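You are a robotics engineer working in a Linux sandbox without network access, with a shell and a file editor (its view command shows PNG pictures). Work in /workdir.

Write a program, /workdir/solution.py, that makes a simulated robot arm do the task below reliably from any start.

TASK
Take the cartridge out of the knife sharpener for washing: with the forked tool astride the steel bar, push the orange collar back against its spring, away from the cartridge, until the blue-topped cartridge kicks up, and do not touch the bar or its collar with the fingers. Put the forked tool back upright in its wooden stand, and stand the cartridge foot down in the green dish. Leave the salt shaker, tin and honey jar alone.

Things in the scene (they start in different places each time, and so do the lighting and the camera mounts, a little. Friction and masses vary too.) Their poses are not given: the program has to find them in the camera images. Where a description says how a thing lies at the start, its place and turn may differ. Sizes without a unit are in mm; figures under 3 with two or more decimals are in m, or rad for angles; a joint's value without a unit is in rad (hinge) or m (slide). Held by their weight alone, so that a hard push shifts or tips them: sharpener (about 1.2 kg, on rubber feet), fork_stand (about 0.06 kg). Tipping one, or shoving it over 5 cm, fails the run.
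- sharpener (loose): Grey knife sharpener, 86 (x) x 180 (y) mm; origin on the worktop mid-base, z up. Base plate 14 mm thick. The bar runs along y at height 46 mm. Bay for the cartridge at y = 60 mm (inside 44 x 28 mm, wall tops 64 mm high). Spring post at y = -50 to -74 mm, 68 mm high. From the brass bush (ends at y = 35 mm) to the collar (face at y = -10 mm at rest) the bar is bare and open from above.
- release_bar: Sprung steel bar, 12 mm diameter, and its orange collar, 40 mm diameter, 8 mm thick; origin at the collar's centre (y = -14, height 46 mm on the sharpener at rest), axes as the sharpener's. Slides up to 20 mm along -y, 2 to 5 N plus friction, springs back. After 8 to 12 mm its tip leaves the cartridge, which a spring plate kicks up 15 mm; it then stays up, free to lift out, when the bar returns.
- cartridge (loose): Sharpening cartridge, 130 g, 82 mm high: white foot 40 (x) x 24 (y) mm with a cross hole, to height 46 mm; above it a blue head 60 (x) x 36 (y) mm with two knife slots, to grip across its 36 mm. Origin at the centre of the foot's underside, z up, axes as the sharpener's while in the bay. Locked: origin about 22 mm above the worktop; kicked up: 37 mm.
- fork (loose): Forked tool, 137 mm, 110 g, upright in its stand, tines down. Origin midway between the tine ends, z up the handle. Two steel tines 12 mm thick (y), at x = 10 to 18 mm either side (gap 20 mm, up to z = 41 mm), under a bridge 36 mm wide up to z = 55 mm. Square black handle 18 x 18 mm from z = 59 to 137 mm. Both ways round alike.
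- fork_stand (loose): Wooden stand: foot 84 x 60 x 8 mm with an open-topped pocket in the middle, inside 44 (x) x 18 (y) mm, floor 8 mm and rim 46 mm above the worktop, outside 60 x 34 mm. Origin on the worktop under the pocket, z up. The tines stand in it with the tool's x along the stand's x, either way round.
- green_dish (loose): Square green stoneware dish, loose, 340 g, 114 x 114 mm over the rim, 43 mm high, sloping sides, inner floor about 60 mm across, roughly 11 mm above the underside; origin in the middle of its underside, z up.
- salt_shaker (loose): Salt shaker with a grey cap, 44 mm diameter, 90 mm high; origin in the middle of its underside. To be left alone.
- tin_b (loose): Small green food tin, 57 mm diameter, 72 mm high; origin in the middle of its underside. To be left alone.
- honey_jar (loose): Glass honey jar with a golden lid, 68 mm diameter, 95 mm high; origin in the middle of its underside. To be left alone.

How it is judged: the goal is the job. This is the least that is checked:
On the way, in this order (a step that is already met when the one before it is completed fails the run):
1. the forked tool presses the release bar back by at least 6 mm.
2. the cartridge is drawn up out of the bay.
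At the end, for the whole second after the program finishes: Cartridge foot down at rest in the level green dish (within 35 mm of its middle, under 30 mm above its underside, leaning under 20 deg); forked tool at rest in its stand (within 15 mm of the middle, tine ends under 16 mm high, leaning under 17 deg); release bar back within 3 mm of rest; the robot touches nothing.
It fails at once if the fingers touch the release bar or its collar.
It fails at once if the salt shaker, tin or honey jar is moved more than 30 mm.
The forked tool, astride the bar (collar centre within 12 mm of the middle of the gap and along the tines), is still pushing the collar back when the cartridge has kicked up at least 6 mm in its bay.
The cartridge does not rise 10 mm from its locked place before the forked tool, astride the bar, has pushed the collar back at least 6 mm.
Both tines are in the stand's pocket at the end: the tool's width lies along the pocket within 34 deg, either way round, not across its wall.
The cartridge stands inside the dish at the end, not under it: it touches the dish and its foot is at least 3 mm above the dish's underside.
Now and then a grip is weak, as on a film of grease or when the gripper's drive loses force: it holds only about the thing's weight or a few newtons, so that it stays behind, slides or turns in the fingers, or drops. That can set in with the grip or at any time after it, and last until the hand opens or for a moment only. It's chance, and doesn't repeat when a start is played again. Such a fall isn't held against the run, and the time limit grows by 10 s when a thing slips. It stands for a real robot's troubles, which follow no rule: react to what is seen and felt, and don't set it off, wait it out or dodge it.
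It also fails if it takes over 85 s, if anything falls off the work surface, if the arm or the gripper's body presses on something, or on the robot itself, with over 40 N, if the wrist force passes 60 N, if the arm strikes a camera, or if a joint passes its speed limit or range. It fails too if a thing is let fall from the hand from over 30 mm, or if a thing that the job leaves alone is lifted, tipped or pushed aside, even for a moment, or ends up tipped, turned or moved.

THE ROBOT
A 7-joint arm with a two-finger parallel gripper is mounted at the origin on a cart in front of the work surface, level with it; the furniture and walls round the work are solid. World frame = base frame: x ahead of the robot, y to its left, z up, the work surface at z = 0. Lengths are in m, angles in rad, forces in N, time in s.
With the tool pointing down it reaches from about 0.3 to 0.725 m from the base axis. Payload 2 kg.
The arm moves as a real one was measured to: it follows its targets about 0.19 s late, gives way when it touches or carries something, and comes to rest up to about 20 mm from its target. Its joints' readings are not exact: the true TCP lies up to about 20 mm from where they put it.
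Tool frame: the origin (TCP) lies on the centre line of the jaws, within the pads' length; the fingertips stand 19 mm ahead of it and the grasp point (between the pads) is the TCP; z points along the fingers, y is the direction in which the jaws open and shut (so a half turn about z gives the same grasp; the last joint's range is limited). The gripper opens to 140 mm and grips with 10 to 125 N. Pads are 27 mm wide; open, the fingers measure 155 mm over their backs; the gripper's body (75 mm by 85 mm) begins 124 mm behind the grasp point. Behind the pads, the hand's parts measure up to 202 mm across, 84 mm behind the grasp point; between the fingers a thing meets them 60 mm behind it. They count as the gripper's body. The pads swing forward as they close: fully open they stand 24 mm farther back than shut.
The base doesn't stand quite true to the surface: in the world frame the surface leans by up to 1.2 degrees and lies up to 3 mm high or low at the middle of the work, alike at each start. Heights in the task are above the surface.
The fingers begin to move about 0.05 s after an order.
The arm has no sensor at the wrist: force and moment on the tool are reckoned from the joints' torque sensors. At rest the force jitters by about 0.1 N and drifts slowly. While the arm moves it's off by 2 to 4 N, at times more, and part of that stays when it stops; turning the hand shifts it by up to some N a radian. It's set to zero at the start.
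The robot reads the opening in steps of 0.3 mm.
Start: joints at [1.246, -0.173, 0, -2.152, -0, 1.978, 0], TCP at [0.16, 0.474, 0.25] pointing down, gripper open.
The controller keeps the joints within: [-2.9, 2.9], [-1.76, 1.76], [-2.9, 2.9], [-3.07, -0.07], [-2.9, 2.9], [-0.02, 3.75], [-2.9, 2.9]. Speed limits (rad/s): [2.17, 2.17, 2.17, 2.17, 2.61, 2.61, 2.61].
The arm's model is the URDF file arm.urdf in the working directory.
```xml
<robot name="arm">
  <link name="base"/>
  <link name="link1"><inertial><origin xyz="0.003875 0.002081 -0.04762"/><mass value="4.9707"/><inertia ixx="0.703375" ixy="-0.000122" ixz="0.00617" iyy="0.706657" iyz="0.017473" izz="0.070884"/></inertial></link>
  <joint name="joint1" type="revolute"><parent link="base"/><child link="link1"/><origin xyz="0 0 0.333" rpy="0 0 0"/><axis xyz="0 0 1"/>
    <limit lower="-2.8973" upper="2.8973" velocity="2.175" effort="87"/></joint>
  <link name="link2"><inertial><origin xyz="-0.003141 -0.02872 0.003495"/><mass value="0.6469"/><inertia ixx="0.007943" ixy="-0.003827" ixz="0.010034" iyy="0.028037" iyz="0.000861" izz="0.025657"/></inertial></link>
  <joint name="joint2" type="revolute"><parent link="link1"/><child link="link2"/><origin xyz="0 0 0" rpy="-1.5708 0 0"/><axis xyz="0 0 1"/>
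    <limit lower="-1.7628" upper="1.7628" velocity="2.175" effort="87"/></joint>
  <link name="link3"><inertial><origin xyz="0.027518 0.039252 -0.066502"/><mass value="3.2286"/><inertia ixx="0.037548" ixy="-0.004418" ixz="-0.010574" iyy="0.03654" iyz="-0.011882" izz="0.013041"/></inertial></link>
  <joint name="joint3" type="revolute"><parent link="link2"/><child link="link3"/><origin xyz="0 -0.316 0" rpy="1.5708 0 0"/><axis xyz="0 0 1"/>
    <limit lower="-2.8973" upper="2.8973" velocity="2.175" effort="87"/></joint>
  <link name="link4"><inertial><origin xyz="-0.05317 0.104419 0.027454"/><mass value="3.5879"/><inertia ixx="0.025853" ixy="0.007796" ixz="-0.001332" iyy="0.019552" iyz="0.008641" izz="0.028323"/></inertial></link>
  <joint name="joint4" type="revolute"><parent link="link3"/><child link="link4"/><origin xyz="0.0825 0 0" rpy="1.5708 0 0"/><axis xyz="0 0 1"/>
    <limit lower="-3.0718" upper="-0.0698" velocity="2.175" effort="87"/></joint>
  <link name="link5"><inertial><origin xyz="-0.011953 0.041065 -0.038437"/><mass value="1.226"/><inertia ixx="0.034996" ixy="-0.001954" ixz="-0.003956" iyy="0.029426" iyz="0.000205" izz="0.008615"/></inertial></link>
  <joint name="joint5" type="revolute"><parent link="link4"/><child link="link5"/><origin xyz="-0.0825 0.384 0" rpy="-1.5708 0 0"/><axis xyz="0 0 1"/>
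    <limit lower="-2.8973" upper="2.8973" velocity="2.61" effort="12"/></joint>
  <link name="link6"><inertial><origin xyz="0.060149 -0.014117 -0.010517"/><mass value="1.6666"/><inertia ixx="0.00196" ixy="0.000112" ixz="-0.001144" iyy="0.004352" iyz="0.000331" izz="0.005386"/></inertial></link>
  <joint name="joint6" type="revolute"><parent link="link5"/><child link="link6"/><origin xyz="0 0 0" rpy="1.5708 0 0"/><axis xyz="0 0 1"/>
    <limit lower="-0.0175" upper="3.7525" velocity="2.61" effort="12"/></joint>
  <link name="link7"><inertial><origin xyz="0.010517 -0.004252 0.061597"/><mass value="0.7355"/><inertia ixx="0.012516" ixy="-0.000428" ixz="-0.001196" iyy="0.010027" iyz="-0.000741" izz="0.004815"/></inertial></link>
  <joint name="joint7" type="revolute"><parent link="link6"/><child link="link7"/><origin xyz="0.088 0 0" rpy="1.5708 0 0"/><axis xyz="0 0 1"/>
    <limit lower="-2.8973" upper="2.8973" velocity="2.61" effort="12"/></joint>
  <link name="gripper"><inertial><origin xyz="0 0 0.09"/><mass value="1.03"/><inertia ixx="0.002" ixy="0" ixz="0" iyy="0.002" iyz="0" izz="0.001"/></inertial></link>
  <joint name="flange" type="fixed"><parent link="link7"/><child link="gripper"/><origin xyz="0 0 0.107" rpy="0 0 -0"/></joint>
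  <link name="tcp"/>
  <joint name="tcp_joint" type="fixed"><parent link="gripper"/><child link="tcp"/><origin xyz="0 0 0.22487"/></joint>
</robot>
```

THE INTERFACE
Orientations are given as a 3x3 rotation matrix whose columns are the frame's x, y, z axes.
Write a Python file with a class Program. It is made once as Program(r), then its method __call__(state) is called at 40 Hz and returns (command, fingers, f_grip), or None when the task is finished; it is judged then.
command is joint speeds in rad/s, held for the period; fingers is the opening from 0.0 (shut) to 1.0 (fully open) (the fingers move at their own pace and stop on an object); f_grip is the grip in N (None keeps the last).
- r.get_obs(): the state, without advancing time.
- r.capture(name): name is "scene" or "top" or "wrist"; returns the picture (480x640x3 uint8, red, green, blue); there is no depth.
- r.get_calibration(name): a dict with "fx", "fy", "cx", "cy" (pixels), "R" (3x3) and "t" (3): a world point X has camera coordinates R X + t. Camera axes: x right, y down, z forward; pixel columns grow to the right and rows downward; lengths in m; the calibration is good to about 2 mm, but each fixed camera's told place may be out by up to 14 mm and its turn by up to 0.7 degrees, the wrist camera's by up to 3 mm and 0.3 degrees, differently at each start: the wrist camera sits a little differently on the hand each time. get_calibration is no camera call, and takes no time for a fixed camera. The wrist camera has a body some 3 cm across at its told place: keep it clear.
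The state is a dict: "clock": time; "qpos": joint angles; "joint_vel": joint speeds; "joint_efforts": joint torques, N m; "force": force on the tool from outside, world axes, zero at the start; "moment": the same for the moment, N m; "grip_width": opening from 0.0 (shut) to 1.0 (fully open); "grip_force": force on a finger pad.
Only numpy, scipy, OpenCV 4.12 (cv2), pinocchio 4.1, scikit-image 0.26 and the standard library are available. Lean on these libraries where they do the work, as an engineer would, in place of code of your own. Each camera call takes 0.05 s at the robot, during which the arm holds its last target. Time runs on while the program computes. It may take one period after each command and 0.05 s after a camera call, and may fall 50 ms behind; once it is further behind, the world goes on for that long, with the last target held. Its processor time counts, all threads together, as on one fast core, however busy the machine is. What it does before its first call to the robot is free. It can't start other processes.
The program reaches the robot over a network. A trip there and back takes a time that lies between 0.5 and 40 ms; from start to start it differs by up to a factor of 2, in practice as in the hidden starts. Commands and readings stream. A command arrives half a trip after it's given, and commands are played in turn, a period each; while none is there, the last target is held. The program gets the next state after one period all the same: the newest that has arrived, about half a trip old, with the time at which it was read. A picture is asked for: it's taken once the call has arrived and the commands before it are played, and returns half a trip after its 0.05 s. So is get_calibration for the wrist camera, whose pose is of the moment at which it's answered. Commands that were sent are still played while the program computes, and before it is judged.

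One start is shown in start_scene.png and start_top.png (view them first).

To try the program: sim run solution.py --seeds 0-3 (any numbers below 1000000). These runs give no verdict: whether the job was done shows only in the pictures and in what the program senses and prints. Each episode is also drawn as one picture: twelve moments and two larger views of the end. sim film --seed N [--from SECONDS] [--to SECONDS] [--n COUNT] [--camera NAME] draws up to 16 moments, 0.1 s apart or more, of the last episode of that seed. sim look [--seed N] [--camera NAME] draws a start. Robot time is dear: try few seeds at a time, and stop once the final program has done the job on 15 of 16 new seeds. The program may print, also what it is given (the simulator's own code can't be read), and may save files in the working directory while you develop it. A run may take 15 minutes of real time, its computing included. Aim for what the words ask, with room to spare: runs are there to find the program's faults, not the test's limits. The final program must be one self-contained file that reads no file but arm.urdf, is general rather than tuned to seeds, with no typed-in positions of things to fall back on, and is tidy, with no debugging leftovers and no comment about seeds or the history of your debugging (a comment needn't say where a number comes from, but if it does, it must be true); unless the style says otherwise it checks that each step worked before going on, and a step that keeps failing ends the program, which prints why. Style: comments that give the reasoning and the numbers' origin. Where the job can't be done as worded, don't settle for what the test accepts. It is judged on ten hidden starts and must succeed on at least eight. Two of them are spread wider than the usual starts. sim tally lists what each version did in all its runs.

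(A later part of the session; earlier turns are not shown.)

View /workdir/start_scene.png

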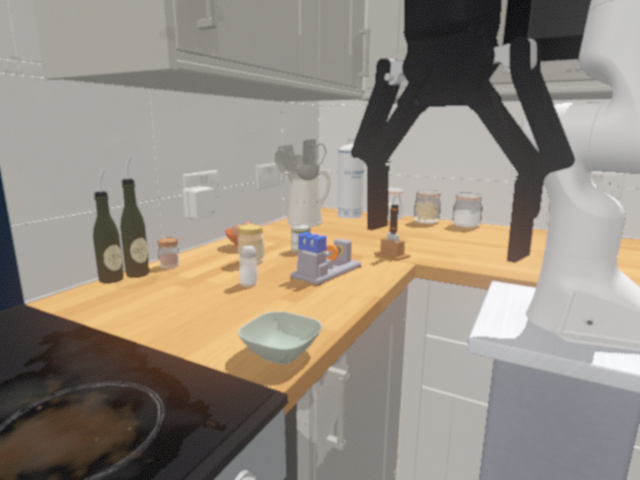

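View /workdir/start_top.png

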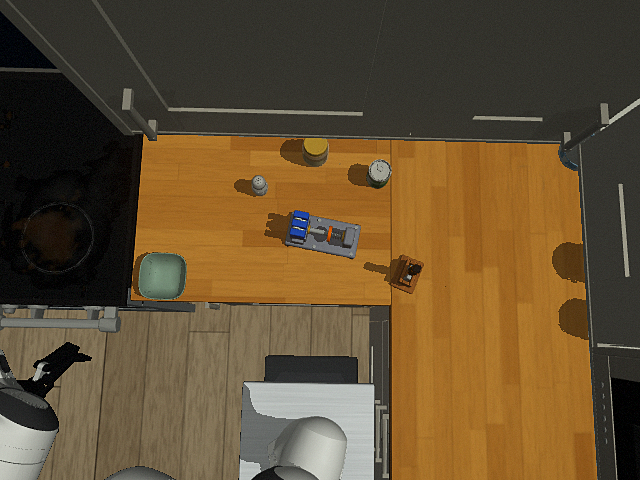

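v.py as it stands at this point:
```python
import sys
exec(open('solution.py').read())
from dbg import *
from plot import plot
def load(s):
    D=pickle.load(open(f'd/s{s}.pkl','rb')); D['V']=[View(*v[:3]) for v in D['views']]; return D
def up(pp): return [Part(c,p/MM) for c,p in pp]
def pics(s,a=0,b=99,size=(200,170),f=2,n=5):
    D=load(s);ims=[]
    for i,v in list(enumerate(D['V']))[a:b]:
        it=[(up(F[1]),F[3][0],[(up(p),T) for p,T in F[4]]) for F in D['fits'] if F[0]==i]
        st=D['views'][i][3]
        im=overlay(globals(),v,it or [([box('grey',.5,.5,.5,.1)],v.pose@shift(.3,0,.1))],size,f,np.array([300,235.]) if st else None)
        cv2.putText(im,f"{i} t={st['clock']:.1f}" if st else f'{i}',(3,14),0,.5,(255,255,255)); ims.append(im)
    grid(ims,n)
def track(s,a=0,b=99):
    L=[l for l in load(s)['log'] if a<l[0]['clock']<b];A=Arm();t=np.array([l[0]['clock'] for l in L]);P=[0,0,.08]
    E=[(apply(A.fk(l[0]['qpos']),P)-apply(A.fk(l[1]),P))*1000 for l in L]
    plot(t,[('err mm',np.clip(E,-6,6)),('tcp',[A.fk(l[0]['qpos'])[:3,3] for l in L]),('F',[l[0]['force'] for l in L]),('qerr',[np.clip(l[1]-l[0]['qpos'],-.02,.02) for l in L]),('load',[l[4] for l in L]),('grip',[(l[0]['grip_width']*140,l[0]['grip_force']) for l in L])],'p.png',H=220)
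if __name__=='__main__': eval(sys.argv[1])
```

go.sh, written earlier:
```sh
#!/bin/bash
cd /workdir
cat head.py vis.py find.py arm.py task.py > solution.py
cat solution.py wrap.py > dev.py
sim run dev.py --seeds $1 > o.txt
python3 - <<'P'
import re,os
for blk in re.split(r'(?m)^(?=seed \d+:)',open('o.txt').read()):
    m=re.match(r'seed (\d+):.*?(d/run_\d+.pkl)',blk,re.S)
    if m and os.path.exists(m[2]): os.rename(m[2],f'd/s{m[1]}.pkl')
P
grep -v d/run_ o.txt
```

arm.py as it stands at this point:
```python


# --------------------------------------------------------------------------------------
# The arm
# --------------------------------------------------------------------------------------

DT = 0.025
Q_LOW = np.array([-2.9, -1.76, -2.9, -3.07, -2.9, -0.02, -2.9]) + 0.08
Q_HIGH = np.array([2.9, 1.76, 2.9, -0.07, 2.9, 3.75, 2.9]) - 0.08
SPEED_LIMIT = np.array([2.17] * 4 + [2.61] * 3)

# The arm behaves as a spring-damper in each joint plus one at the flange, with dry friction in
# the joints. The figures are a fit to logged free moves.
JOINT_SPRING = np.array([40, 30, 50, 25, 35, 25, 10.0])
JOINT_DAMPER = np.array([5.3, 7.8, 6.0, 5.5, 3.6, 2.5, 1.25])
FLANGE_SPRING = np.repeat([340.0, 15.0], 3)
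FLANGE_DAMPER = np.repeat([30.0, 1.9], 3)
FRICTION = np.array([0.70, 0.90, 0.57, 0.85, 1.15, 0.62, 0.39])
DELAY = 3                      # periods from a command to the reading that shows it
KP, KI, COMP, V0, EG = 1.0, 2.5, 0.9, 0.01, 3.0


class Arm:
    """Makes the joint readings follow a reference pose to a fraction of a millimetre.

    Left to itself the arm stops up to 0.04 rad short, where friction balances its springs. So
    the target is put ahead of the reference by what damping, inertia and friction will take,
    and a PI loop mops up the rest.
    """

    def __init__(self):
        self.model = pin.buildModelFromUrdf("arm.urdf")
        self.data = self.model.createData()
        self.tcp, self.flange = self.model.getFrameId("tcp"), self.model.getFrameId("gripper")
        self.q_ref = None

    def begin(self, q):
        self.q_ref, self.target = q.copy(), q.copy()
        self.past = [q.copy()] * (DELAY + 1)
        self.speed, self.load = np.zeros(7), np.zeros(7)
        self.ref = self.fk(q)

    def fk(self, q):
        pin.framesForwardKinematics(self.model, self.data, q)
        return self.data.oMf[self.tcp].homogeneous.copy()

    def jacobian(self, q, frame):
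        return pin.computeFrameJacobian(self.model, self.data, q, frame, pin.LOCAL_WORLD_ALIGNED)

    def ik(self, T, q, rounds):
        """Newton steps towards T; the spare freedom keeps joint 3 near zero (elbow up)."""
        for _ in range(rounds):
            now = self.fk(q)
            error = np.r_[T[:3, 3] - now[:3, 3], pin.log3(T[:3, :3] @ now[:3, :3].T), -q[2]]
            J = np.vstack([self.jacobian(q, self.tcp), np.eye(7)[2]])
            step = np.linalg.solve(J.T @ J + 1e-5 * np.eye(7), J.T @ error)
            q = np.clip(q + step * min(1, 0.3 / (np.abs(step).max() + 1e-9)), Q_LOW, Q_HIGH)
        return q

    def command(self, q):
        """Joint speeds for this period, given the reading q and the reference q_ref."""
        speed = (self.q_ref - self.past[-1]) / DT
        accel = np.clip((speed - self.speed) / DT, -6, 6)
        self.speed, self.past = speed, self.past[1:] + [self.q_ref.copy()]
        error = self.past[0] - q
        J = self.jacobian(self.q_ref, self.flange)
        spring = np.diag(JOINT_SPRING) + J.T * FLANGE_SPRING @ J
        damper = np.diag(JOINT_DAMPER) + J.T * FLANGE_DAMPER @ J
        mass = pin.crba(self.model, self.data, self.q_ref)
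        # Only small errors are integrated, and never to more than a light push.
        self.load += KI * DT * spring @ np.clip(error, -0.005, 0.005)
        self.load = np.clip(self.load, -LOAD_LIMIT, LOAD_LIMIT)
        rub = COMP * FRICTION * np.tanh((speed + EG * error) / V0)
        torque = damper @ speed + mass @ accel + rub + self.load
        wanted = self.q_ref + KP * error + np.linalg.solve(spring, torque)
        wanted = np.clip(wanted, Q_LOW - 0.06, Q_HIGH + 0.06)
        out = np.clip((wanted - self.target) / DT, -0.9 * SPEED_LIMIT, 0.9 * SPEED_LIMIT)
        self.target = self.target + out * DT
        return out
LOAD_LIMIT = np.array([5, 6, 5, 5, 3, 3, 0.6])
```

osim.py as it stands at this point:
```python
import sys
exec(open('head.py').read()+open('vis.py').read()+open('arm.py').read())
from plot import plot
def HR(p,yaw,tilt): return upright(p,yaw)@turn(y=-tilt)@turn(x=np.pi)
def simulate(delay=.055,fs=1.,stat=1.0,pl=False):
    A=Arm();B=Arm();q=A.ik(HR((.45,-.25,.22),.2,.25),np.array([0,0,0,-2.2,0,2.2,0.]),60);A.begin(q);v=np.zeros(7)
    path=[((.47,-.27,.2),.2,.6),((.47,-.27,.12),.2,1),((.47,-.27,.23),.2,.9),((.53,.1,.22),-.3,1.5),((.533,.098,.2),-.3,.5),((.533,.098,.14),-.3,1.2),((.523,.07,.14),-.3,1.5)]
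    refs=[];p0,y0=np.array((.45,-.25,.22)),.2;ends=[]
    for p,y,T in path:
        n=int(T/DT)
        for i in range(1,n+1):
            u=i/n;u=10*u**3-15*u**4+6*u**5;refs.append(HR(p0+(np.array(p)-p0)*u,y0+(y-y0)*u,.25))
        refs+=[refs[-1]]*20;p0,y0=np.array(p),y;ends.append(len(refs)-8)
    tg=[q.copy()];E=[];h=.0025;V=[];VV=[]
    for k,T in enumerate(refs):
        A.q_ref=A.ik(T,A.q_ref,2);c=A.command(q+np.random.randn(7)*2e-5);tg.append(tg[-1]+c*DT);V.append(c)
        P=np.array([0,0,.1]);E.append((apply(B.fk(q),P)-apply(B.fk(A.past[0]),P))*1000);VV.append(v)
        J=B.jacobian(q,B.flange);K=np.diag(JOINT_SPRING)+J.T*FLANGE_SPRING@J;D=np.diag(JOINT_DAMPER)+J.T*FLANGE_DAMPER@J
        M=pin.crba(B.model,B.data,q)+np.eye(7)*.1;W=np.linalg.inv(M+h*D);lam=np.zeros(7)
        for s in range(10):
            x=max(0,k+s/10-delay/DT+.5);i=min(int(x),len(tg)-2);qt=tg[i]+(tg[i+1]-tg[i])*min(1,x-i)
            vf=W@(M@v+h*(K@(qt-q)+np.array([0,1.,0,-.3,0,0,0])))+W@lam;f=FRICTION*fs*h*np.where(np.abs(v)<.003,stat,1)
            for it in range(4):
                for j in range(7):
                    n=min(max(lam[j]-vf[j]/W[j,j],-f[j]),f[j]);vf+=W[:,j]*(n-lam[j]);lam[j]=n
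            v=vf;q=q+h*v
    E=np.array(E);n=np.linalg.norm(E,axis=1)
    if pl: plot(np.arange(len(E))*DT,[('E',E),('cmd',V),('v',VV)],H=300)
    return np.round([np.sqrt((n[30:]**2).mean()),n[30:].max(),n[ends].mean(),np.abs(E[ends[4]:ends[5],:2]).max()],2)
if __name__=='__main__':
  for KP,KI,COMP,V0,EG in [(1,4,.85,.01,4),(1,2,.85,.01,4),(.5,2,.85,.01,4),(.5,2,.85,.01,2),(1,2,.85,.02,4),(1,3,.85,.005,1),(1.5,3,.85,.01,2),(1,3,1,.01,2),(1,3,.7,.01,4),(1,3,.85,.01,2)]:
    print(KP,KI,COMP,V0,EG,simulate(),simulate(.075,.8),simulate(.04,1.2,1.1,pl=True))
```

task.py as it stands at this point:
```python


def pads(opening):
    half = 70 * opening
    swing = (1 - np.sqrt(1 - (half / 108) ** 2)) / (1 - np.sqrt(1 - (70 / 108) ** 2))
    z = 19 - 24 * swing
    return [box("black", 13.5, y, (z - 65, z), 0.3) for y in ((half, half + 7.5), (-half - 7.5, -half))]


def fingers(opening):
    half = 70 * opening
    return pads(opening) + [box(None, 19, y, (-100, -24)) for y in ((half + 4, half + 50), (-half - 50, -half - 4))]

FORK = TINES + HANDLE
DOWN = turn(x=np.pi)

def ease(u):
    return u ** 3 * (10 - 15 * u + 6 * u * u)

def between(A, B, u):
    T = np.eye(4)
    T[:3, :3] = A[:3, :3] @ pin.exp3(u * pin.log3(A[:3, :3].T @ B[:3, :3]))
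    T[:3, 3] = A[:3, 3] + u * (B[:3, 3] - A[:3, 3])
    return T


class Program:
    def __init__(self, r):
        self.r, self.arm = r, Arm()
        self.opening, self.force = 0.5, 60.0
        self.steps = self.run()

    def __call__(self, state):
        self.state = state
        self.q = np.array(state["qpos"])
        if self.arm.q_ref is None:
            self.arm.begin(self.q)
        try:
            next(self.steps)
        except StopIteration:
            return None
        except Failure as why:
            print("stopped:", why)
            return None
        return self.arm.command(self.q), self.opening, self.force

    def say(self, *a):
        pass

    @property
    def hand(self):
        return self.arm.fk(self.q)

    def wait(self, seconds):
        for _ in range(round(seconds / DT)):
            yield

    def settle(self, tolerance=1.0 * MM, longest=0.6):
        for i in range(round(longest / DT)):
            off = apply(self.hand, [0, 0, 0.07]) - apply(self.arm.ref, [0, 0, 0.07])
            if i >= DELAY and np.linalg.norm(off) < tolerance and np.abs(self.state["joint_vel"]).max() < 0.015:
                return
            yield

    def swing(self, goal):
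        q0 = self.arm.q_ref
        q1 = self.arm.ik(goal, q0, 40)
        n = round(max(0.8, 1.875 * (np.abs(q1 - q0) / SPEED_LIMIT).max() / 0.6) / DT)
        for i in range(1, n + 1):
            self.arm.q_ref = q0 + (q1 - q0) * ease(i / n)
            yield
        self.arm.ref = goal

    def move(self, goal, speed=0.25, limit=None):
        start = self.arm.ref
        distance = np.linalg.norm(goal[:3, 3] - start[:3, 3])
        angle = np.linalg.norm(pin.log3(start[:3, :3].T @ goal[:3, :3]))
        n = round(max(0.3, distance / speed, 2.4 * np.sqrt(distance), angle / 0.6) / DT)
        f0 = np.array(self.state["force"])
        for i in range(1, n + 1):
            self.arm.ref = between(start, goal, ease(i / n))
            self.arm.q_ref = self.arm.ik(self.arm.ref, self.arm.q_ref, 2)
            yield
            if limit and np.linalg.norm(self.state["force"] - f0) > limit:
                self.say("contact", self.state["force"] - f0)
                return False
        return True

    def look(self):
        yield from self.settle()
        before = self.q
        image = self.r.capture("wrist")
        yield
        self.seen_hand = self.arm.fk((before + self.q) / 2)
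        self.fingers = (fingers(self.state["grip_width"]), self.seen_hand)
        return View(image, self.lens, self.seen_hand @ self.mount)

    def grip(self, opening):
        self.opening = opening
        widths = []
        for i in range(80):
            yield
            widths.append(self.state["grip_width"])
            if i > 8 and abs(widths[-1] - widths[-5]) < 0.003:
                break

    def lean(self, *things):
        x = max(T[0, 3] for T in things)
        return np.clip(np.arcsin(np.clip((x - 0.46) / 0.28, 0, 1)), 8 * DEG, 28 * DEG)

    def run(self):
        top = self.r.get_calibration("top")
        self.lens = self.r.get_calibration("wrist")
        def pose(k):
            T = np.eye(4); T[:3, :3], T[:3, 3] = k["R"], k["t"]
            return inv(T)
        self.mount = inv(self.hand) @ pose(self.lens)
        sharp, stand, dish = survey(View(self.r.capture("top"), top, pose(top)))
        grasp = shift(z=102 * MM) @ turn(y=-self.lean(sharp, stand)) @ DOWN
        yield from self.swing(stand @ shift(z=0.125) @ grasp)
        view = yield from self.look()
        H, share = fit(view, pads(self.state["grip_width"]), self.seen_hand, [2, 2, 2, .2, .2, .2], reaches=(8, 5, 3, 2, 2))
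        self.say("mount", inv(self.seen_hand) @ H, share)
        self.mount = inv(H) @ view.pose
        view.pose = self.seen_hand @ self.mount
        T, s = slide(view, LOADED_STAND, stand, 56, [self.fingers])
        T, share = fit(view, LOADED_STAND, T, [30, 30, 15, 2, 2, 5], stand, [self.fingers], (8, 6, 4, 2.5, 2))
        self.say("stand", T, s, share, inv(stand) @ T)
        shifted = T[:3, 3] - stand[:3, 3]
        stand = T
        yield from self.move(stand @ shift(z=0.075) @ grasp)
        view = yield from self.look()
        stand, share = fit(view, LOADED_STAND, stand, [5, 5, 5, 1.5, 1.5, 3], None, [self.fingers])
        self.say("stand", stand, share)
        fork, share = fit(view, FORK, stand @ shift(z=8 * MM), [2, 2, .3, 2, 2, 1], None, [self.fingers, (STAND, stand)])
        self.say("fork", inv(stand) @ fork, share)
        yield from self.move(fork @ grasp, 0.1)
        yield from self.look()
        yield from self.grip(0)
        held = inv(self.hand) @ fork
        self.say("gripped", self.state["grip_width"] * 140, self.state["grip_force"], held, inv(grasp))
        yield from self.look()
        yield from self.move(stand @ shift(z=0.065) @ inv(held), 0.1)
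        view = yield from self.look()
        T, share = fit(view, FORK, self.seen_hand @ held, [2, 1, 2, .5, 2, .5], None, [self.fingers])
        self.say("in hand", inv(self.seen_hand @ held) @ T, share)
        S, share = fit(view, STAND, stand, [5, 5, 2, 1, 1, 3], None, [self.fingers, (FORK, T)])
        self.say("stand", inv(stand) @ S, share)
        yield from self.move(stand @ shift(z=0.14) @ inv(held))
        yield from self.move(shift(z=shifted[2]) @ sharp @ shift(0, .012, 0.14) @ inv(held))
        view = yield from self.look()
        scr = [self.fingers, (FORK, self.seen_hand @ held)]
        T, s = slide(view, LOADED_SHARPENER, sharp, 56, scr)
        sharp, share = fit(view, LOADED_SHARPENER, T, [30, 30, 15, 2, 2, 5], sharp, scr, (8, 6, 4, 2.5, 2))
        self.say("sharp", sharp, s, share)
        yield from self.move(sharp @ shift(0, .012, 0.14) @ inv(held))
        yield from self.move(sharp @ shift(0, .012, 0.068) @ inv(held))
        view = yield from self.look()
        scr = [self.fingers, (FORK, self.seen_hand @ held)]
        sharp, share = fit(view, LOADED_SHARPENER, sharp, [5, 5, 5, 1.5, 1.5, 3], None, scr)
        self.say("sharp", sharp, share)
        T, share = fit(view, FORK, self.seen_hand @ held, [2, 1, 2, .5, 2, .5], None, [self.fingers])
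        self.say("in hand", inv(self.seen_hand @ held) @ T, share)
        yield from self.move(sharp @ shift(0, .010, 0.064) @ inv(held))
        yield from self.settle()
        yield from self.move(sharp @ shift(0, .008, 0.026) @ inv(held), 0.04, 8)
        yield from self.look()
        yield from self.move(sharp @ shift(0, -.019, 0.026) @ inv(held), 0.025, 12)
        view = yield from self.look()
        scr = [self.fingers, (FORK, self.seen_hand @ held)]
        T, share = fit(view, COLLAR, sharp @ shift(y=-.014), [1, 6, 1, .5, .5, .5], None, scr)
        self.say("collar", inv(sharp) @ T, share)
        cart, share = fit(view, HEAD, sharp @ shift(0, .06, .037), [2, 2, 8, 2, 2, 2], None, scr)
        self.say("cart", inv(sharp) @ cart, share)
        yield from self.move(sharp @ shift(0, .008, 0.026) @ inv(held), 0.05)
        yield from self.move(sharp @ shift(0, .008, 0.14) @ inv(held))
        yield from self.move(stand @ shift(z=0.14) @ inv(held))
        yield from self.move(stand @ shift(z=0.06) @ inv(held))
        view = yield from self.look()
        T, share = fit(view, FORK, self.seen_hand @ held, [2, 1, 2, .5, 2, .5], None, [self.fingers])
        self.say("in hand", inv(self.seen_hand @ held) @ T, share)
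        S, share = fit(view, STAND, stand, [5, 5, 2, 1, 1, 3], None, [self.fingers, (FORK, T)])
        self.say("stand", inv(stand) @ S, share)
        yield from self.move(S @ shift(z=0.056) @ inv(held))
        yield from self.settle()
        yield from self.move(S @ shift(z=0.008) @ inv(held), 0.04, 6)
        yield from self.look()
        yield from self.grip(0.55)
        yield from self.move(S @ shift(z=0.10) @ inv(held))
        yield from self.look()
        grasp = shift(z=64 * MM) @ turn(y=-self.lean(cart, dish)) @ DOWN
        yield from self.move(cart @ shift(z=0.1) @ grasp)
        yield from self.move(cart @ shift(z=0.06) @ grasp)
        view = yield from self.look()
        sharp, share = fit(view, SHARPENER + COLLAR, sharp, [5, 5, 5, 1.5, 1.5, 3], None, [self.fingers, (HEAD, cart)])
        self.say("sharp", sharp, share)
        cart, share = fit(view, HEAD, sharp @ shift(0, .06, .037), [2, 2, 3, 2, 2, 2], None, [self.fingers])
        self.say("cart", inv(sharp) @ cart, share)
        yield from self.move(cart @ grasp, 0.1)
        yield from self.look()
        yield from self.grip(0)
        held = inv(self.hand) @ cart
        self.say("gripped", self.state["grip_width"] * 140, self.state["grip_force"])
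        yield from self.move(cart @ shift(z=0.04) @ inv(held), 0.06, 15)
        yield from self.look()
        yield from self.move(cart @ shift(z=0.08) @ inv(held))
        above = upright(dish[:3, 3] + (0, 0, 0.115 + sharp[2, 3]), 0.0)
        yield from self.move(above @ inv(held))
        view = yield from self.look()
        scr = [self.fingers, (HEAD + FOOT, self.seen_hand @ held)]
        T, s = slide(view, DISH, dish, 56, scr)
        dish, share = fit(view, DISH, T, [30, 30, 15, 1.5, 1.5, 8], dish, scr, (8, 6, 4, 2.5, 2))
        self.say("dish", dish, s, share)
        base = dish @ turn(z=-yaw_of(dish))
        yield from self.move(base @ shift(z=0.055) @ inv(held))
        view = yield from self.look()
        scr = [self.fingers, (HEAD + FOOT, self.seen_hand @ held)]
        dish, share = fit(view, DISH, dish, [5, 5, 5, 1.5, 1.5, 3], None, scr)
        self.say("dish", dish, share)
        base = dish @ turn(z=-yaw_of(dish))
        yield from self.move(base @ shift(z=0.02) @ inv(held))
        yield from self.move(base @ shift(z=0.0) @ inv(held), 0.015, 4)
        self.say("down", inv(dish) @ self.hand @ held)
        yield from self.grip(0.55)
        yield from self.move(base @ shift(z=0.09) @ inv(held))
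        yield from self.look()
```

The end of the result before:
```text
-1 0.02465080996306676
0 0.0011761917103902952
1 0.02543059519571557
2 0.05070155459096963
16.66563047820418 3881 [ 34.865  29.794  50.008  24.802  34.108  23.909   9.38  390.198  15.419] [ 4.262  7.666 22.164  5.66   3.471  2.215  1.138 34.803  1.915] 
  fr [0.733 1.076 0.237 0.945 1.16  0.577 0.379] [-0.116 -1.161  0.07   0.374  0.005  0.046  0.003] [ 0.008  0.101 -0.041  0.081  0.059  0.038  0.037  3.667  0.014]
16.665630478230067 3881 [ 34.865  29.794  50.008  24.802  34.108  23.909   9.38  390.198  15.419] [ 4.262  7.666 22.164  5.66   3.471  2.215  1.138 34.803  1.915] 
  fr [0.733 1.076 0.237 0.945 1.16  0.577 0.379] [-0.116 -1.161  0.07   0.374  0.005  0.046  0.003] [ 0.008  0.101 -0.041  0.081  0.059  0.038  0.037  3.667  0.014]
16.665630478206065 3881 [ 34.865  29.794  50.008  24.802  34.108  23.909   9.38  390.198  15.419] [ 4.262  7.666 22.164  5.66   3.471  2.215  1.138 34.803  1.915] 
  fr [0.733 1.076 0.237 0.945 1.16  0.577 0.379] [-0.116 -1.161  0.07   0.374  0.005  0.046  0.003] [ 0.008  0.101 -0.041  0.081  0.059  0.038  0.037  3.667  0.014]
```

```bash
cd /workdir; python3 - <<'E'
s=open('arm.py').read()
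s=s.replace("[40, 30, 50, 25, 35, 25, 10.0]","[37, 30, 50, 25, 34, 24, 9.5]").replace("[5.3, 7.8, 6.0, 5.5, 3.6, 2.5, 1.25]","[4.3, 7.6, 6.0, 5.6, 3.5, 2.2, 1.15]").replace("[340.0, 15.0]","[390.0, 15.0]").replace("[30.0, 1.9]","[35.0, 1.9]").replace("[0.70, 0.90, 0.57, 0.85, 1.15, 0.62, 0.39]","[0.72, 1.0, 0.55, 0.9, 1.15, 0.6, 0.38]").replace("DELAY = 3 ","DELAY = 4 ")
s=s.replace("mass = pin.crba(self.model, self.data, self.q_ref)","mass = pin.crba(self.model, self.data, self.q_ref) + 0.05 * np.eye(7)")
s=s.replace("def command(self, q):","def command(self, q, q_dot):").replace("        error = self.past[0] - q\n","        error = self.past[0] - q\n        slack = (self.past[1] - self.past[0]) / DT - q_dot\n").replace("KP * error +","KP * error + KD * slack +").replace("KP, KI, COMP, V0, EG = 1.0,","KD, KP, KI, COMP, V0, EG = 0.05, 1.0,")
open('arm.py','w').write(s)
s=open('osim.py').read()
s=s.replace("delay=.055","delay=.09").replace("A.command(q+np.random.randn(7)*2e-5)","A.command(q+np.random.randn(7)*2e-5,v+np.random.randn(7)*1e-3)").replace("np.eye(7)*.1","np.eye(7)*.06")
s=s[:s.index("if __name__")]+'''
def job(a):
    global KD,KP,KI,COMP,V0,EG
    KD,KP,KI,COMP,V0,EG=a
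    return a,simulate(),simulate(.11,.85),simulate(.07,1.15,1.05)
if __name__=='__main__':
  import multiprocessing as mp
  with mp.get_context('fork').Pool(4) as P: R=P.map(job,[(kd,kp,ki,.9,.01,eg) for kd in (0,.04,.08,.12) for kp in (.15,.5,.9) for ki in (1.5,3) for eg in (1,3)])
  for r in sorted(R,key=lambda r:sum(x[0]+x[2]+x[3] for x in r[1:])): print(*r)
'''
open('osim.py','w').write(s)
E
sed -i 's/self.arm.command(self.q)/self.arm.command(self.q, state["joint_vel"])/' task.py
OMP_NUM_THREADS=1 python3 osim.py
```

```text
(0.08, 0.9, 3, 0.9, 0.01, 3) [0.97 2.71 0.62 0.63] [1.62 4.99 0.83 1.24] [1.45 3.61 1.01 0.76]
(0.08, 0.9, 1.5, 0.9, 0.01, 3) [0.95 2.7  0.72 0.62] [1.72 5.55 0.77 1.16] [1.55 3.82 1.06 0.6 ]
(0.04, 0.9, 1.5, 0.9, 0.01, 3) [1.06 2.96 0.71 0.65] [1.99 5.98 0.94 1.12] [1.58 4.01 1.07 0.49]
(0.08, 0.5, 1.5, 0.9, 0.01, 3) [1.04 2.57 0.86 0.91] [1.88 5.75 0.76 0.93] [1.85 4.62 1.37 0.49]
(0.08, 0.5, 3, 0.9, 0.01, 3) [1.1  2.64 0.76 0.87] [1.79 4.75 0.93 1.04] [1.69 3.68 1.28 0.77]
(0.08, 0.9, 1.5, 0.9, 0.01, 1) [1.1  2.77 0.98 0.8 ] [1.73 5.02 0.93 0.92] [1.67 3.81 1.39 0.73]
(0.04, 0.5, 3, 0.9, 0.01, 3) [1.24 2.95 0.76 0.7 ] [2.05 5.33 0.82 1.12] [1.73 4.14 1.25 0.77]
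(0.08, 0.9, 3, 0.9, 0.01, 1) [1.17 2.93 0.91 0.82] [1.68 4.28 0.99 0.87] [1.61 3.53 1.38 1.05]
(0.04, 0.5, 1.5, 0.9, 0.01, 3) [1.18 2.77 0.97 0.7 ] [2.11 5.92 0.72 0.92] [1.87 4.67 1.36 0.67]
(0.04, 0.9, 3, 0.9, 0.01, 3) [1.15 3.4  0.64 0.78] [2.09 6.58 1.1  1.49] [1.5  3.93 0.93 0.84]
(0.12, 0.5, 3, 0.9, 0.01, 3) [1.03 2.61 0.78 1.05] [1.59 4.39 1.04 1.15] [1.72 3.79 1.41 0.81]
(0.12, 0.9, 3, 0.9, 0.01, 3) [1.13 2.87 0.92 1.25] [1.5  4.67 1.13 1.3 ] [1.51 3.77 1.04 0.86]
(0.12, 0.5, 1.5, 0.9, 0.01, 3) [1.02 2.47 0.87 0.88] [1.76 5.56 0.82 1.35] [1.86 4.72 1.41 0.74]
(0, 0.9, 1.5, 0.9, 0.01, 3) [1.3  3.51 0.89 0.94] [2.23 6.56 1.1  1.01] [1.67 4.41 1.04 0.7 ]
(0.12, 0.9, 1.5, 0.9, 0.01, 3) [1.11 2.54 1.   1.06] [1.64 5.31 0.94 1.48] [1.61 4.34 1.15 0.89]
(0.12, 0.9, 3, 0.9, 0.01, 1) [1.21 3.02 1.05 1.11] [1.57 3.81 0.92 1.11] [1.65 3.92 1.46 1.03]
(0.12, 0.9, 1.5, 0.9, 0.01, 1) [1.17 2.45 1.11 0.9 ] [1.65 4.93 0.84 1.44] [1.73 4.34 1.46 0.93]
(0, 0.5, 1.5, 0.9, 0.01, 3) [1.37 3.08 1.07 0.83] [2.39 6.85 0.92 0.83] [1.91 5.17 1.26 0.8 ]
(0.12, 0.5, 3, 0.9, 0.01, 1) [1.21 2.67 0.98 1.2 ] [1.75 4.49 1.15 0.73] [1.87 3.58 1.75 0.81]
(0, 0.5, 3, 0.9, 0.01, 3) [1.45 3.97 0.83 0.9 ] [2.35 6.52 1.09 1.11] [1.81 4.72 1.06 0.95]
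(0.12, 0.15, 3, 0.9, 0.01, 3) [1.15 2.61 0.85 1.27] [1.85 4.73 1.29 0.62] [1.99 4.49 1.74 0.89]
(0.08, 0.15, 3, 0.9, 0.01, 3) [1.26 2.77 0.86 0.97] [2.08 5.09 1.44 0.81] [1.99 4.33 1.66 0.59]
(0.08, 0.5, 1.5, 0.9, 0.01, 1) [1.21 2.62 1.1  1.04] [2.02 5.77 1.26 0.86] [1.96 4.59 1.68 0.75]
(0.12, 0.5, 1.5, 0.9, 0.01, 1) [1.15 2.51 1.07 1.11] [1.83 5.43 1.08 1.27] [1.99 4.83 1.69 0.76]
(0.04, 0.9, 1.5, 0.9, 0.01, 1) [1.25 3.05 1.08 0.87] [1.92 5.67 1.18 1.49] [1.72 3.95 1.48 1.03]
(0.04, 0.9, 3, 0.9, 0.01, 1) [1.38 3.64 1.02 0.83] [1.89 5.6  1.02 1.66] [1.71 3.86 1.43 1.27]
(0.08, 0.5, 3, 0.9, 0.01, 1) [1.32 2.73 0.98 1.06] [2.04 4.73 1.45 1.07] [1.85 3.45 1.73 0.74]
(0.12, 0.15, 1.5, 0.9, 0.01, 3) [1.16 2.41 1.   1.16] [2.06 6.52 1.09 1.15] [2.21 5.21 1.84 0.59]
(0.08, 0.15, 1.5, 0.9, 0.01, 3) [1.24 2.46 1.06 1.06] [2.24 6.99 1.12 1.08] [2.19 5.32 1.74 0.63]
(0, 0.9, 3, 0.9, 0.01, 3) [1.53 4.7  0.89 1.24] [2.41 6.55 1.62 1.12] [1.63 4.31 0.92 1.02]
(0.04, 0.15, 1.5, 0.9, 0.01, 3) [1.42 2.81 1.17 0.78] [2.47 7.36 1.29 0.61] [2.21 5.58 1.66 0.81]
(0.04, 0.15, 3, 0.9, 0.01, 3) [1.47 3.21 0.99 1.22] [2.33 5.54 1.22 0.97] [2.04 4.91 1.58 0.76]
(0.04, 0.5, 1.5, 0.9, 0.01, 1) [1.37 2.79 1.2  0.79] [2.25 6.   1.47 0.84] [2.   4.64 1.73 1.16]
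(0.04, 0.5, 3, 0.9, 0.01, 1) [1.48 3.14 1.03 1.22] [2.27 5.85 1.27 1.01] [1.91 3.98 1.73 1.  ]
(0, 0.9, 1.5, 0.9, 0.01, 1) [1.52 3.58 1.32 0.99] [2.22 7.22 1.13 1.67] [1.82 4.27 1.44 1.03]
(0, 0.15, 1.5, 0.9, 0.01, 3) [1.6  3.35 1.22 1.  ] [2.75 8.   1.29 0.67] [2.28 6.2  1.53 1.18]
(0, 0.5, 1.5, 0.9, 0.01, 1) [1.58 3.23 1.36 0.98] [2.43 6.57 1.36 1.12] [2.03 5.12 1.7  1.06]
(0, 0.15, 3, 0.9, 0.01, 3) [1.71 4.03 1.21 1.43] [2.71 6.26 1.2  1.14] [2.07 5.7  1.31 0.99]
(0, 0.5, 3, 0.9, 0.01, 1) [1.74 3.91 1.28 1.62] [2.41 6.01 1.27 1.05] [1.92 4.49 1.57 1.08]
(0.08, 0.15, 1.5, 0.9, 0.01, 1) [1.39 2.94 1.25 1.24] [2.46 6.88 1.68 1.09] [2.34 5.13 2.07 0.76]
(0.12, 0.15, 3, 0.9, 0.01, 1) [1.4  3.14 1.09 1.55] [2.2  4.97 1.73 1.2 ] [2.21 4.75 2.17 0.8 ]
(0.08, 0.15, 3, 0.9, 0.01, 1) [1.51 3.56 1.05 1.18] [2.58 5.46 2.11 1.01] [2.19 4.68 2.08 0.81]
(0.12, 0.15, 1.5, 0.9, 0.01, 1) [1.31 2.79 1.19 1.4 ] [2.25 6.54 1.42 1.6 ] [2.37 5.17 2.11 0.9 ]
(0.04, 0.15, 1.5, 0.9, 0.01, 1) [1.58 3.25 1.35 0.93] [2.73 7.28 2.06 0.69] [2.35 5.44 2.02 1.03]
(0, 0.9, 3, 0.9, 0.01, 1) [1.74 4.49 1.19 1.57] [2.38 7.73 1.   2.1 ] [1.82 4.53 1.52 1.43]
(0, 0.15, 1.5, 0.9, 0.01, 1) [1.87 3.73 1.58 1.07] [2.97 7.84 2.17 0.63] [2.43 6.15 1.91 1.34]
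(0.04, 0.15, 3, 0.9, 0.01, 1) [1.8  4.01 1.22 1.34] [2.84 5.69 2.17 1.28] [2.18 4.48 1.97 1.37]
(0, 0.15, 3, 0.9, 0.01, 1) [2.26 4.96 1.61 2.31] [3.01 6.43 1.98 1.58] [2.2  5.5  1.75 2.  ]
```

```bash
cd /workdir; sed -i 's/^KD, KP, KI, COMP, V0, EG = .*/KD, KP, KI, COMP, V0, EG = 0.07, 0.8, 2.5, 0.9, 0.01, 3.0/' arm.py
sed -i 's/max(0.3, distance \/ speed, 2.4 \* np/max(0.35, distance \/ speed, 3.0 * np/; s/fit(view, SHARPENER + COLLAR, sharp/fit(view, SHARPENER, sharp/' task.py
./go.sh 2-7;  python3 v.py 'track(2)'
```

View /workdir/p.png

```text
seed 2: ran (35.69 s, 0.23 s of it while the program computed)
  peaks (forces smoothed over 0.04 s; joint_speed as a share of its limit): {'wrist_N': 4.29, 'joint_speed': 0.6}
  printed:
    1.8 mount [ 1.8 -0.6 -2.7][0.1 0.  0.1] 0.43
    1.8 stand [449.2 350.9  -1.8][ 4.3 -2.2  0.1] 0.72 0.92 [ 9.2 -3.5 -1.8][ 1.9 -2.2  0.1]
    2.6 stand [447.4 351.8  -1.1][ 4.4 -2.1  0.2] 0.94
    2.6 fork [-0.  -0.3  8. ][-0.5  0.  -0.2] 0.89
    4.0 gripped 17.14 58.52 [-14.7   0.4 101.7][ -0.  -8. 180.] [-14.2  -0.  101. ][   0.   -8. -180.]
    5.5 in hand [-0.7  0.3  0.1][ 0.1 -0.  -0.1] 0.81
    5.5 stand [-0.1  0.1 -0. ][ 0.1 -0.1 -0.3] 0.96
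    8.5 sharp [464.3 -98.2   2.1][-14.6  -2.4   0.7] 0.78 0.91
    9.9 sharp [462.6 -96.3   2. ][-14.4  -1.9   0.7] 0.88
    9.9 in hand [-0.7  0.2 -0.3][ 0.   0.1 -0.1] 0.3
    13.2 collar [ -0.9 -11.8  -0.3][ 0.1 -0.2 -0.1] 1.0
    13.2 cart [-0.9 61.2 33.5][-0.2 -0.2 -1. ] 0.92
    17.8 in hand [-0.8  0.3  0.1][ 0.1  0.  -0. ] 0.83
    17.8 stand [-0.5  0.2  0.6][ 0.1 -0.1 -0.1] 0.96
    25.5 sharp [464.6 -93.6   4.2][-14.1  -1.6   2.3] 0.94
    25.5 cart [ 0.1 61.3 31.5][-0.6  0.8 -2.5] 0.92
    26.7 gripped 34.27 59.72
    30.6 dish [ 426.8 -383.3    0.5][28.  -0.1 -1.6] 0.97 1.0
    31.5 dish [ 426.6 -381.3   -0.1][28.3 -0.1 -2.3] 1.0
    32.7 contact [-1.43  1.15  7.62]
    32.7 down [-0.3 -0.2 14.8][-28.3  -0.   -0. ]
seed 3: ran (34.31 s, 0.3 s of it while the program computed)
  peaks (forces smoothed over 0.04 s; joint_speed as a share of its limit): {'wrist_N': 4.02, 'joint_speed': 0.6}
  printed:
    3.0 mount [-0.1  0.1 -3.7][0.  0.  0.1] 0.49
    3.0 stand [ 521.4 -262.2   -1.2][-3.4 -1.7 -2.1] 0.78 0.95 [11.8 -7.7 -1.2][ 1.6 -1.7 -2.1]
    3.9 stand [ 521.3 -259.6    0.1][-3.4 -1.5 -2.1] 0.94
    3.9 fork [ 0.6 -0.1  8. ][ 0.2 -0.3 -0.1] 0.87
    5.2 gripped 17.14 58.29 [-28.2  -0.2  98.6][ -0.  -15.7 180. ] [-27.7  -0.   98.2][ -0.  -15.7 180. ]
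    6.7 in hand [ 0.1 -0.6  0.3][ 0.   0.4 -0.3] 0.86
    6.7 stand [-0.1 -1.4  1.3][ 0.4 -0.1  0.2] 1.0
    9.3 sharp [553.8  10.2   4.8][ 5.2 -2.1 -0.2] 0.86 0.92
    10.9 sharp [552.4  12.5   4.8][ 5.4 -2.1 -0.2] 0.9
    10.9 in hand [ 0.4 -0.5  0. ][-0.1  0.6 -0.2] 0.49
    14.4 collar [ -0.9 -12.5  -0.4][ 0.1 -0.2 -0. ] 0.95
    14.4 cart [-0.2 61.8 34.6][ 0.1 -0.1 -2.8] 0.91
    18.6 in hand [ 0.1 -0.6  0.3][ 0.   0.5 -0.3] 0.87
    18.6 stand [-0.3 -1.2  1.5][ 0.4 -0.1 -0. ] 1.0
    25.1 sharp [553.1  17.2   8.5][ 5.9 -1.5  1.3] 0.87
    25.1 cart [ 0.7 60.6 31.8][-1.1  0.8 -2.9] 0.93
    26.4 gripped 34.27 59.92
    29.3 dish [511.8 283.4   4. ][13.  -2.8  0. ] 0.82 0.99
    30.3 dish [509.7 284.4   3.9][12.8 -3.1 -0.6] 1.0
    31.5 contact [-0.47 -0.36  5.25]
    31.5 down [-0.4 -0.1 12.7][-12.8  -0.    0. ]
seed 4: ran (35.21 s, 0.22 s of it while the program computed)
  peaks (forces smoothed over 0.04 s; joint_speed as a share of its limit): {'wrist_N': 4.75, 'joint_speed': 0.62}
  printed:
    1.8 mount [-0.8 -0.  -1.3][0.  0.  0.1] 0.41
    1.8 stand [482.2 305.   -1.7][20.3 -2.4 -0.9] 0.83 0.93 [29.2 -9.7 -1.7][ 1.6 -2.4 -0.9]
    2.7 stand [479.8 305.   -0.6][20.4 -2.3 -0.9] 0.92
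    2.7 fork [ 0.1 -0.6  8. ][-0.4 -0.1 -0.3] 0.82
    4.0 gripped 17.14 58.37 [-14.6   0.1 101.6][  0.1  -8.  180. ] [-14.2  -0.  101. ][   0.   -8. -180.]
    5.6 in hand [-0.1 -0.5 -0.3][ 0.1 -0.1 -0.3] 0.83
    5.6 stand [-0.1 -0.3  0.6][-0.3 -0.1  0. ] 1.0
    8.4 sharp [474.  108.4   3. ][-14.8  -1.9   1.3] 0.68 0.92
    9.8 sharp [472.1 109.2   2.3][-14.6  -2.    1.5] 0.89
    9.8 in hand [-0.   0.1 -0.2][ 0.  -0.1 -0. ] 0.25
    14.2 collar [ -0.9 -12.2  -0.3][ 0.1 -0.2 -0.1] 0.95
    14.2 cart [-0.9 61.5 32.6][-0.1 -0.2 -2.8] 0.89
    18.6 in hand [-0.1 -0.5 -0.2][ 0.1 -0.1 -0.3] 0.84
    18.6 stand [-0.2 -0.3  0.5][-0.3  0.1 -0. ] 1.0
    24.3 sharp [473.4 111.4   4. ][-14.2  -1.4   2.9] 0.94
    24.3 cart [ 0.4 60.2 30.2][-0.8  0.6 -3.3] 0.92
    25.6 gripped 34.61 59.24
    29.8 dish [ 447.  -345.5    0.7][-2.1 -1.4 -0.5] 0.74 1.0
    30.8 dish [ 446.4 -344.5   -0.3][-2.  -2.2 -1.3] 1.0
    32.0 contact [-0.59  0.25  8.19]
    32.0 down [-0.2 -0.7 11.3][ 2.  0. -0.]
seed 5: ran (33.22 s, 0.28 s of it while the program computed)
  peaks (forces smoothed over 0.04 s; joint_speed as a share of its limit): {'wrist_N': 3.9, 'joint_speed': 0.6}
  printed:
    2.1 mount [-2.2 -0.6 -0.8][0.  0.  0.1] 0.51
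    2.1 stand [498.8 197.1  -0.2][ 8.7 -2.4 -0.6] 0.88 0.96 [21.8 -2.2 -0.2][ 2.  -2.4 -0.6]
    3.0 stand [497.  198.    1.1][ 8.6 -2.3 -0.6] 0.93
    3.0 fork [-0.1 -0.6  8. ][-0.2  0.  -0.3] 0.9
    4.3 gripped 17.14 58.38 [-14.7   0.1 101.6][  0.1  -8.  180. ] [-14.2  -0.  101. ][   0.   -8. -180.]
    5.9 in hand [-0.4  0.1  0.1][ 0.1 -0.2 -0.1] 0.86
    5.9 stand [-0.1 -0.   0.3][-0.3 -0.1 -0.2] 1.0
    8.3 sharp [464.5 -30.4   3.4][-7.  -2.5  0.4] 0.73 0.94
    9.7 sharp [463.2 -28.5   3. ][-6.6 -2.3  0.7] 0.9
    9.7 in hand [-0.1  0.3 -0.4][ 0.  -0.1 -0.1] 0.27
    13.0 collar [ -0.9 -12.4  -0.3][ 0.  -0.2 -0.1] 1.0
    13.0 cart [-0.7 61.6 33.4][-0.3 -0.1 -2.6] 0.89
    17.0 in hand [-0.3  0.   0.4][ 0.1 -0.3 -0.2] 0.86
    17.0 stand [-0.2  0.1  0. ][-0.3  0.  -0. ] 1.0
    22.8 sharp [464.7 -25.1   5.1][-6.4 -1.2  2.3] 0.92
    22.8 cart [-0.3 61.6 31.2][-0.5  0.2 -2.5] 0.93
    24.1 gripped 34.27 59.89
    27.9 dish [ 480.4 -325.4    1.6][-46.4  -2.2  -0.4] 0.91 1.0
    28.9 dish [ 480.2 -323.5    1.5][-46.3  -2.9  -0.3] 1.0
    30.1 contact [0.12 0.54 4.09]
    30.1 down [ 0.1 -0.9 14. ][46.3  0.  -0. ]
seed 6: ran (34.42 s, 0.09 s of it while the program computed)
  peaks (forces smoothed over 0.04 s; joint_speed as a share of its limit): {'wrist_N': 4.88, 'joint_speed': 0.6}
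  printed:
    3.2 mount [ 0.5 -0.7 -3.9][0.  0.  0.1] 0.47
    3.2 stand [ 576.5 -252.7    2.3][-18.8  -1.9  -1.5] 0.91 0.94 [16.  -8.4  2.3][ 1.7 -1.9 -1.5]
    4.5 stand [ 576.1 -250.4    2.8][-18.8  -1.7  -1.4] 0.95
    4.5 fork [ 0.  -0.1  8. ][ 0.2 -0.  -0.1] 0.88
    5.9 gripped 17.14 58.46 [-38.8  -0.5  95. ][  -0.   -21.9 -179.9] [-38.1  -0.   94.6][ -0.  -21.9 180. ]
    7.3 in hand [ 0.4 -0.7  0.5][-0.1  0.1 -0.3] 0.88
    7.3 stand [ 0.  -0.2  0.7][-0.  -0.1 -0. ] 1.0
    10.1 sharp [445.4  50.8   5.1][-2.9 -2.1  0.3] 0.81 0.92
    11.4 sharp [443.8  53.6   4.4][-2.6 -1.9  0.4] 0.85
    11.4 in hand [ 0.3 -0.7 -0.3][-0.1  0.7 -0.2] 0.64
    14.7 collar [ -0.9 -12.8  -0.5][ 0.  -0.2 -0. ] 0.95
    14.7 cart [-0.  61.8 34.2][-0.1 -0.3 -2.4] 0.91
    19.0 in hand [ 0.3 -0.7  0.6][-0.1  0.1 -0.3] 0.86
    19.0 stand [-0.1 -0.1  0.7][ 0.1 -0.1  0. ] 1.0
    25.0 sharp [446.1  54.9   5.7][-2.5 -1.6  2.2] 0.92
    25.0 cart [ 0.2 60.6 31.6][-0.7  0.2 -3.1] 0.94
    26.3 gripped 34.27 60.53
    29.6 dish [438.6 276.7   3.9][35.  -1.  -0.3] 0.93 1.0
    30.5 dish [437.6 276.7   3. ][35.2 -1.7 -1.1] 1.0
    31.7 contact [-1.91 -1.84  8.97]
    31.7 down [ 0.1 -0.  13.6][-35.2  -0.   -0. ]
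seed 7: ran (35.63 s, 0.17 s of it while the program computed)
  peaks (forces smoothed over 0.04 s; joint_speed as a share of its limit): {'wrist_N': 3.85, 'joint_speed': 0.6}
  printed:
    2.1 mount [ 0.7  0.6 -3.1][-0. -0.  0.] 0.44
    2.1 stand [586.2 337.5   2.2][-7.  -1.8  0.1] 0.88 0.91 [19.8  3.   2.2][ 1.6 -1.8  0.1]
    3.0 stand [583.7 338.1   3.2][-6.9 -1.8  0.2] 0.93
    3.0 fork [ 0.5 -0.5  8. ][-0.5 -0.2 -0.3] 0.87
    4.6 gripped 17.14 58.52 [-39.4   0.2  95. ][  -0.   -22.3 -180. ] [-38.7  -0.   94.4][ -0.  -22.3 180. ]
    5.9 in hand [-1.6 -0.4 -0.4][-0.2  0.7 -0.2] 0.89
    5.9 stand [-0.5  0.5  0.7][ 0.  -0.1  0.1] 1.0
    9.0 sharp [431.4 103.5   4.2][-8.6 -2.1  1.4] 0.81 0.93
    10.3 sharp [429.  105.4   3.3][-8.4 -1.9  1.2] 0.87
    10.3 in hand [ 0.  -0.4 -0. ][-0.3  0.  -0. ] 0.63
    13.7 collar [ -1.1 -11.9  -0.6][ 0.1 -0.2 -0.1] 1.0
    13.7 cart [-0.5 60.3 34.4][ 0.  -0.3  1.1] 0.92
    17.8 in hand [-1.7 -0.4 -0.4][-0.2  0.8 -0.2] 0.9
    17.8 stand [-0.7  0.5  0.8][ 0.  -0.   0.1] 1.0
    24.3 sharp [432.  104.3   3.9][-8.5 -1.7  2.7] 0.95
    24.3 cart [ 0.2 61.4 31.1][-0.7  0.5 -2.6] 0.9
    25.5 gripped 34.27 59.86
    29.4 dish [ 419.6 -391.2    0.3][-39.1  -2.4  -0.8] 0.98 1.0
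    30.3 dish [ 419.4 -388.8    0.3][-39.   -2.6  -0.5] 1.0
    32.2 down [ 0.1 -0.5  0.4][39.   0.1 -0. ]
seed 2 drawn, picture: /workdir/pics/film_40_2.png
seed 3 drawn, picture: /workdir/pics/film_40_3.png
seed 4 drawn, picture: /workdir/pics/film_40_4.png
seed 5 drawn, picture: /workdir/pics/film_40_5.png
seed 6 drawn, picture: /workdir/pics/film_40_6.png
seed 7 drawn, picture: /workdir/pics/film_40_7.png
6 run
```

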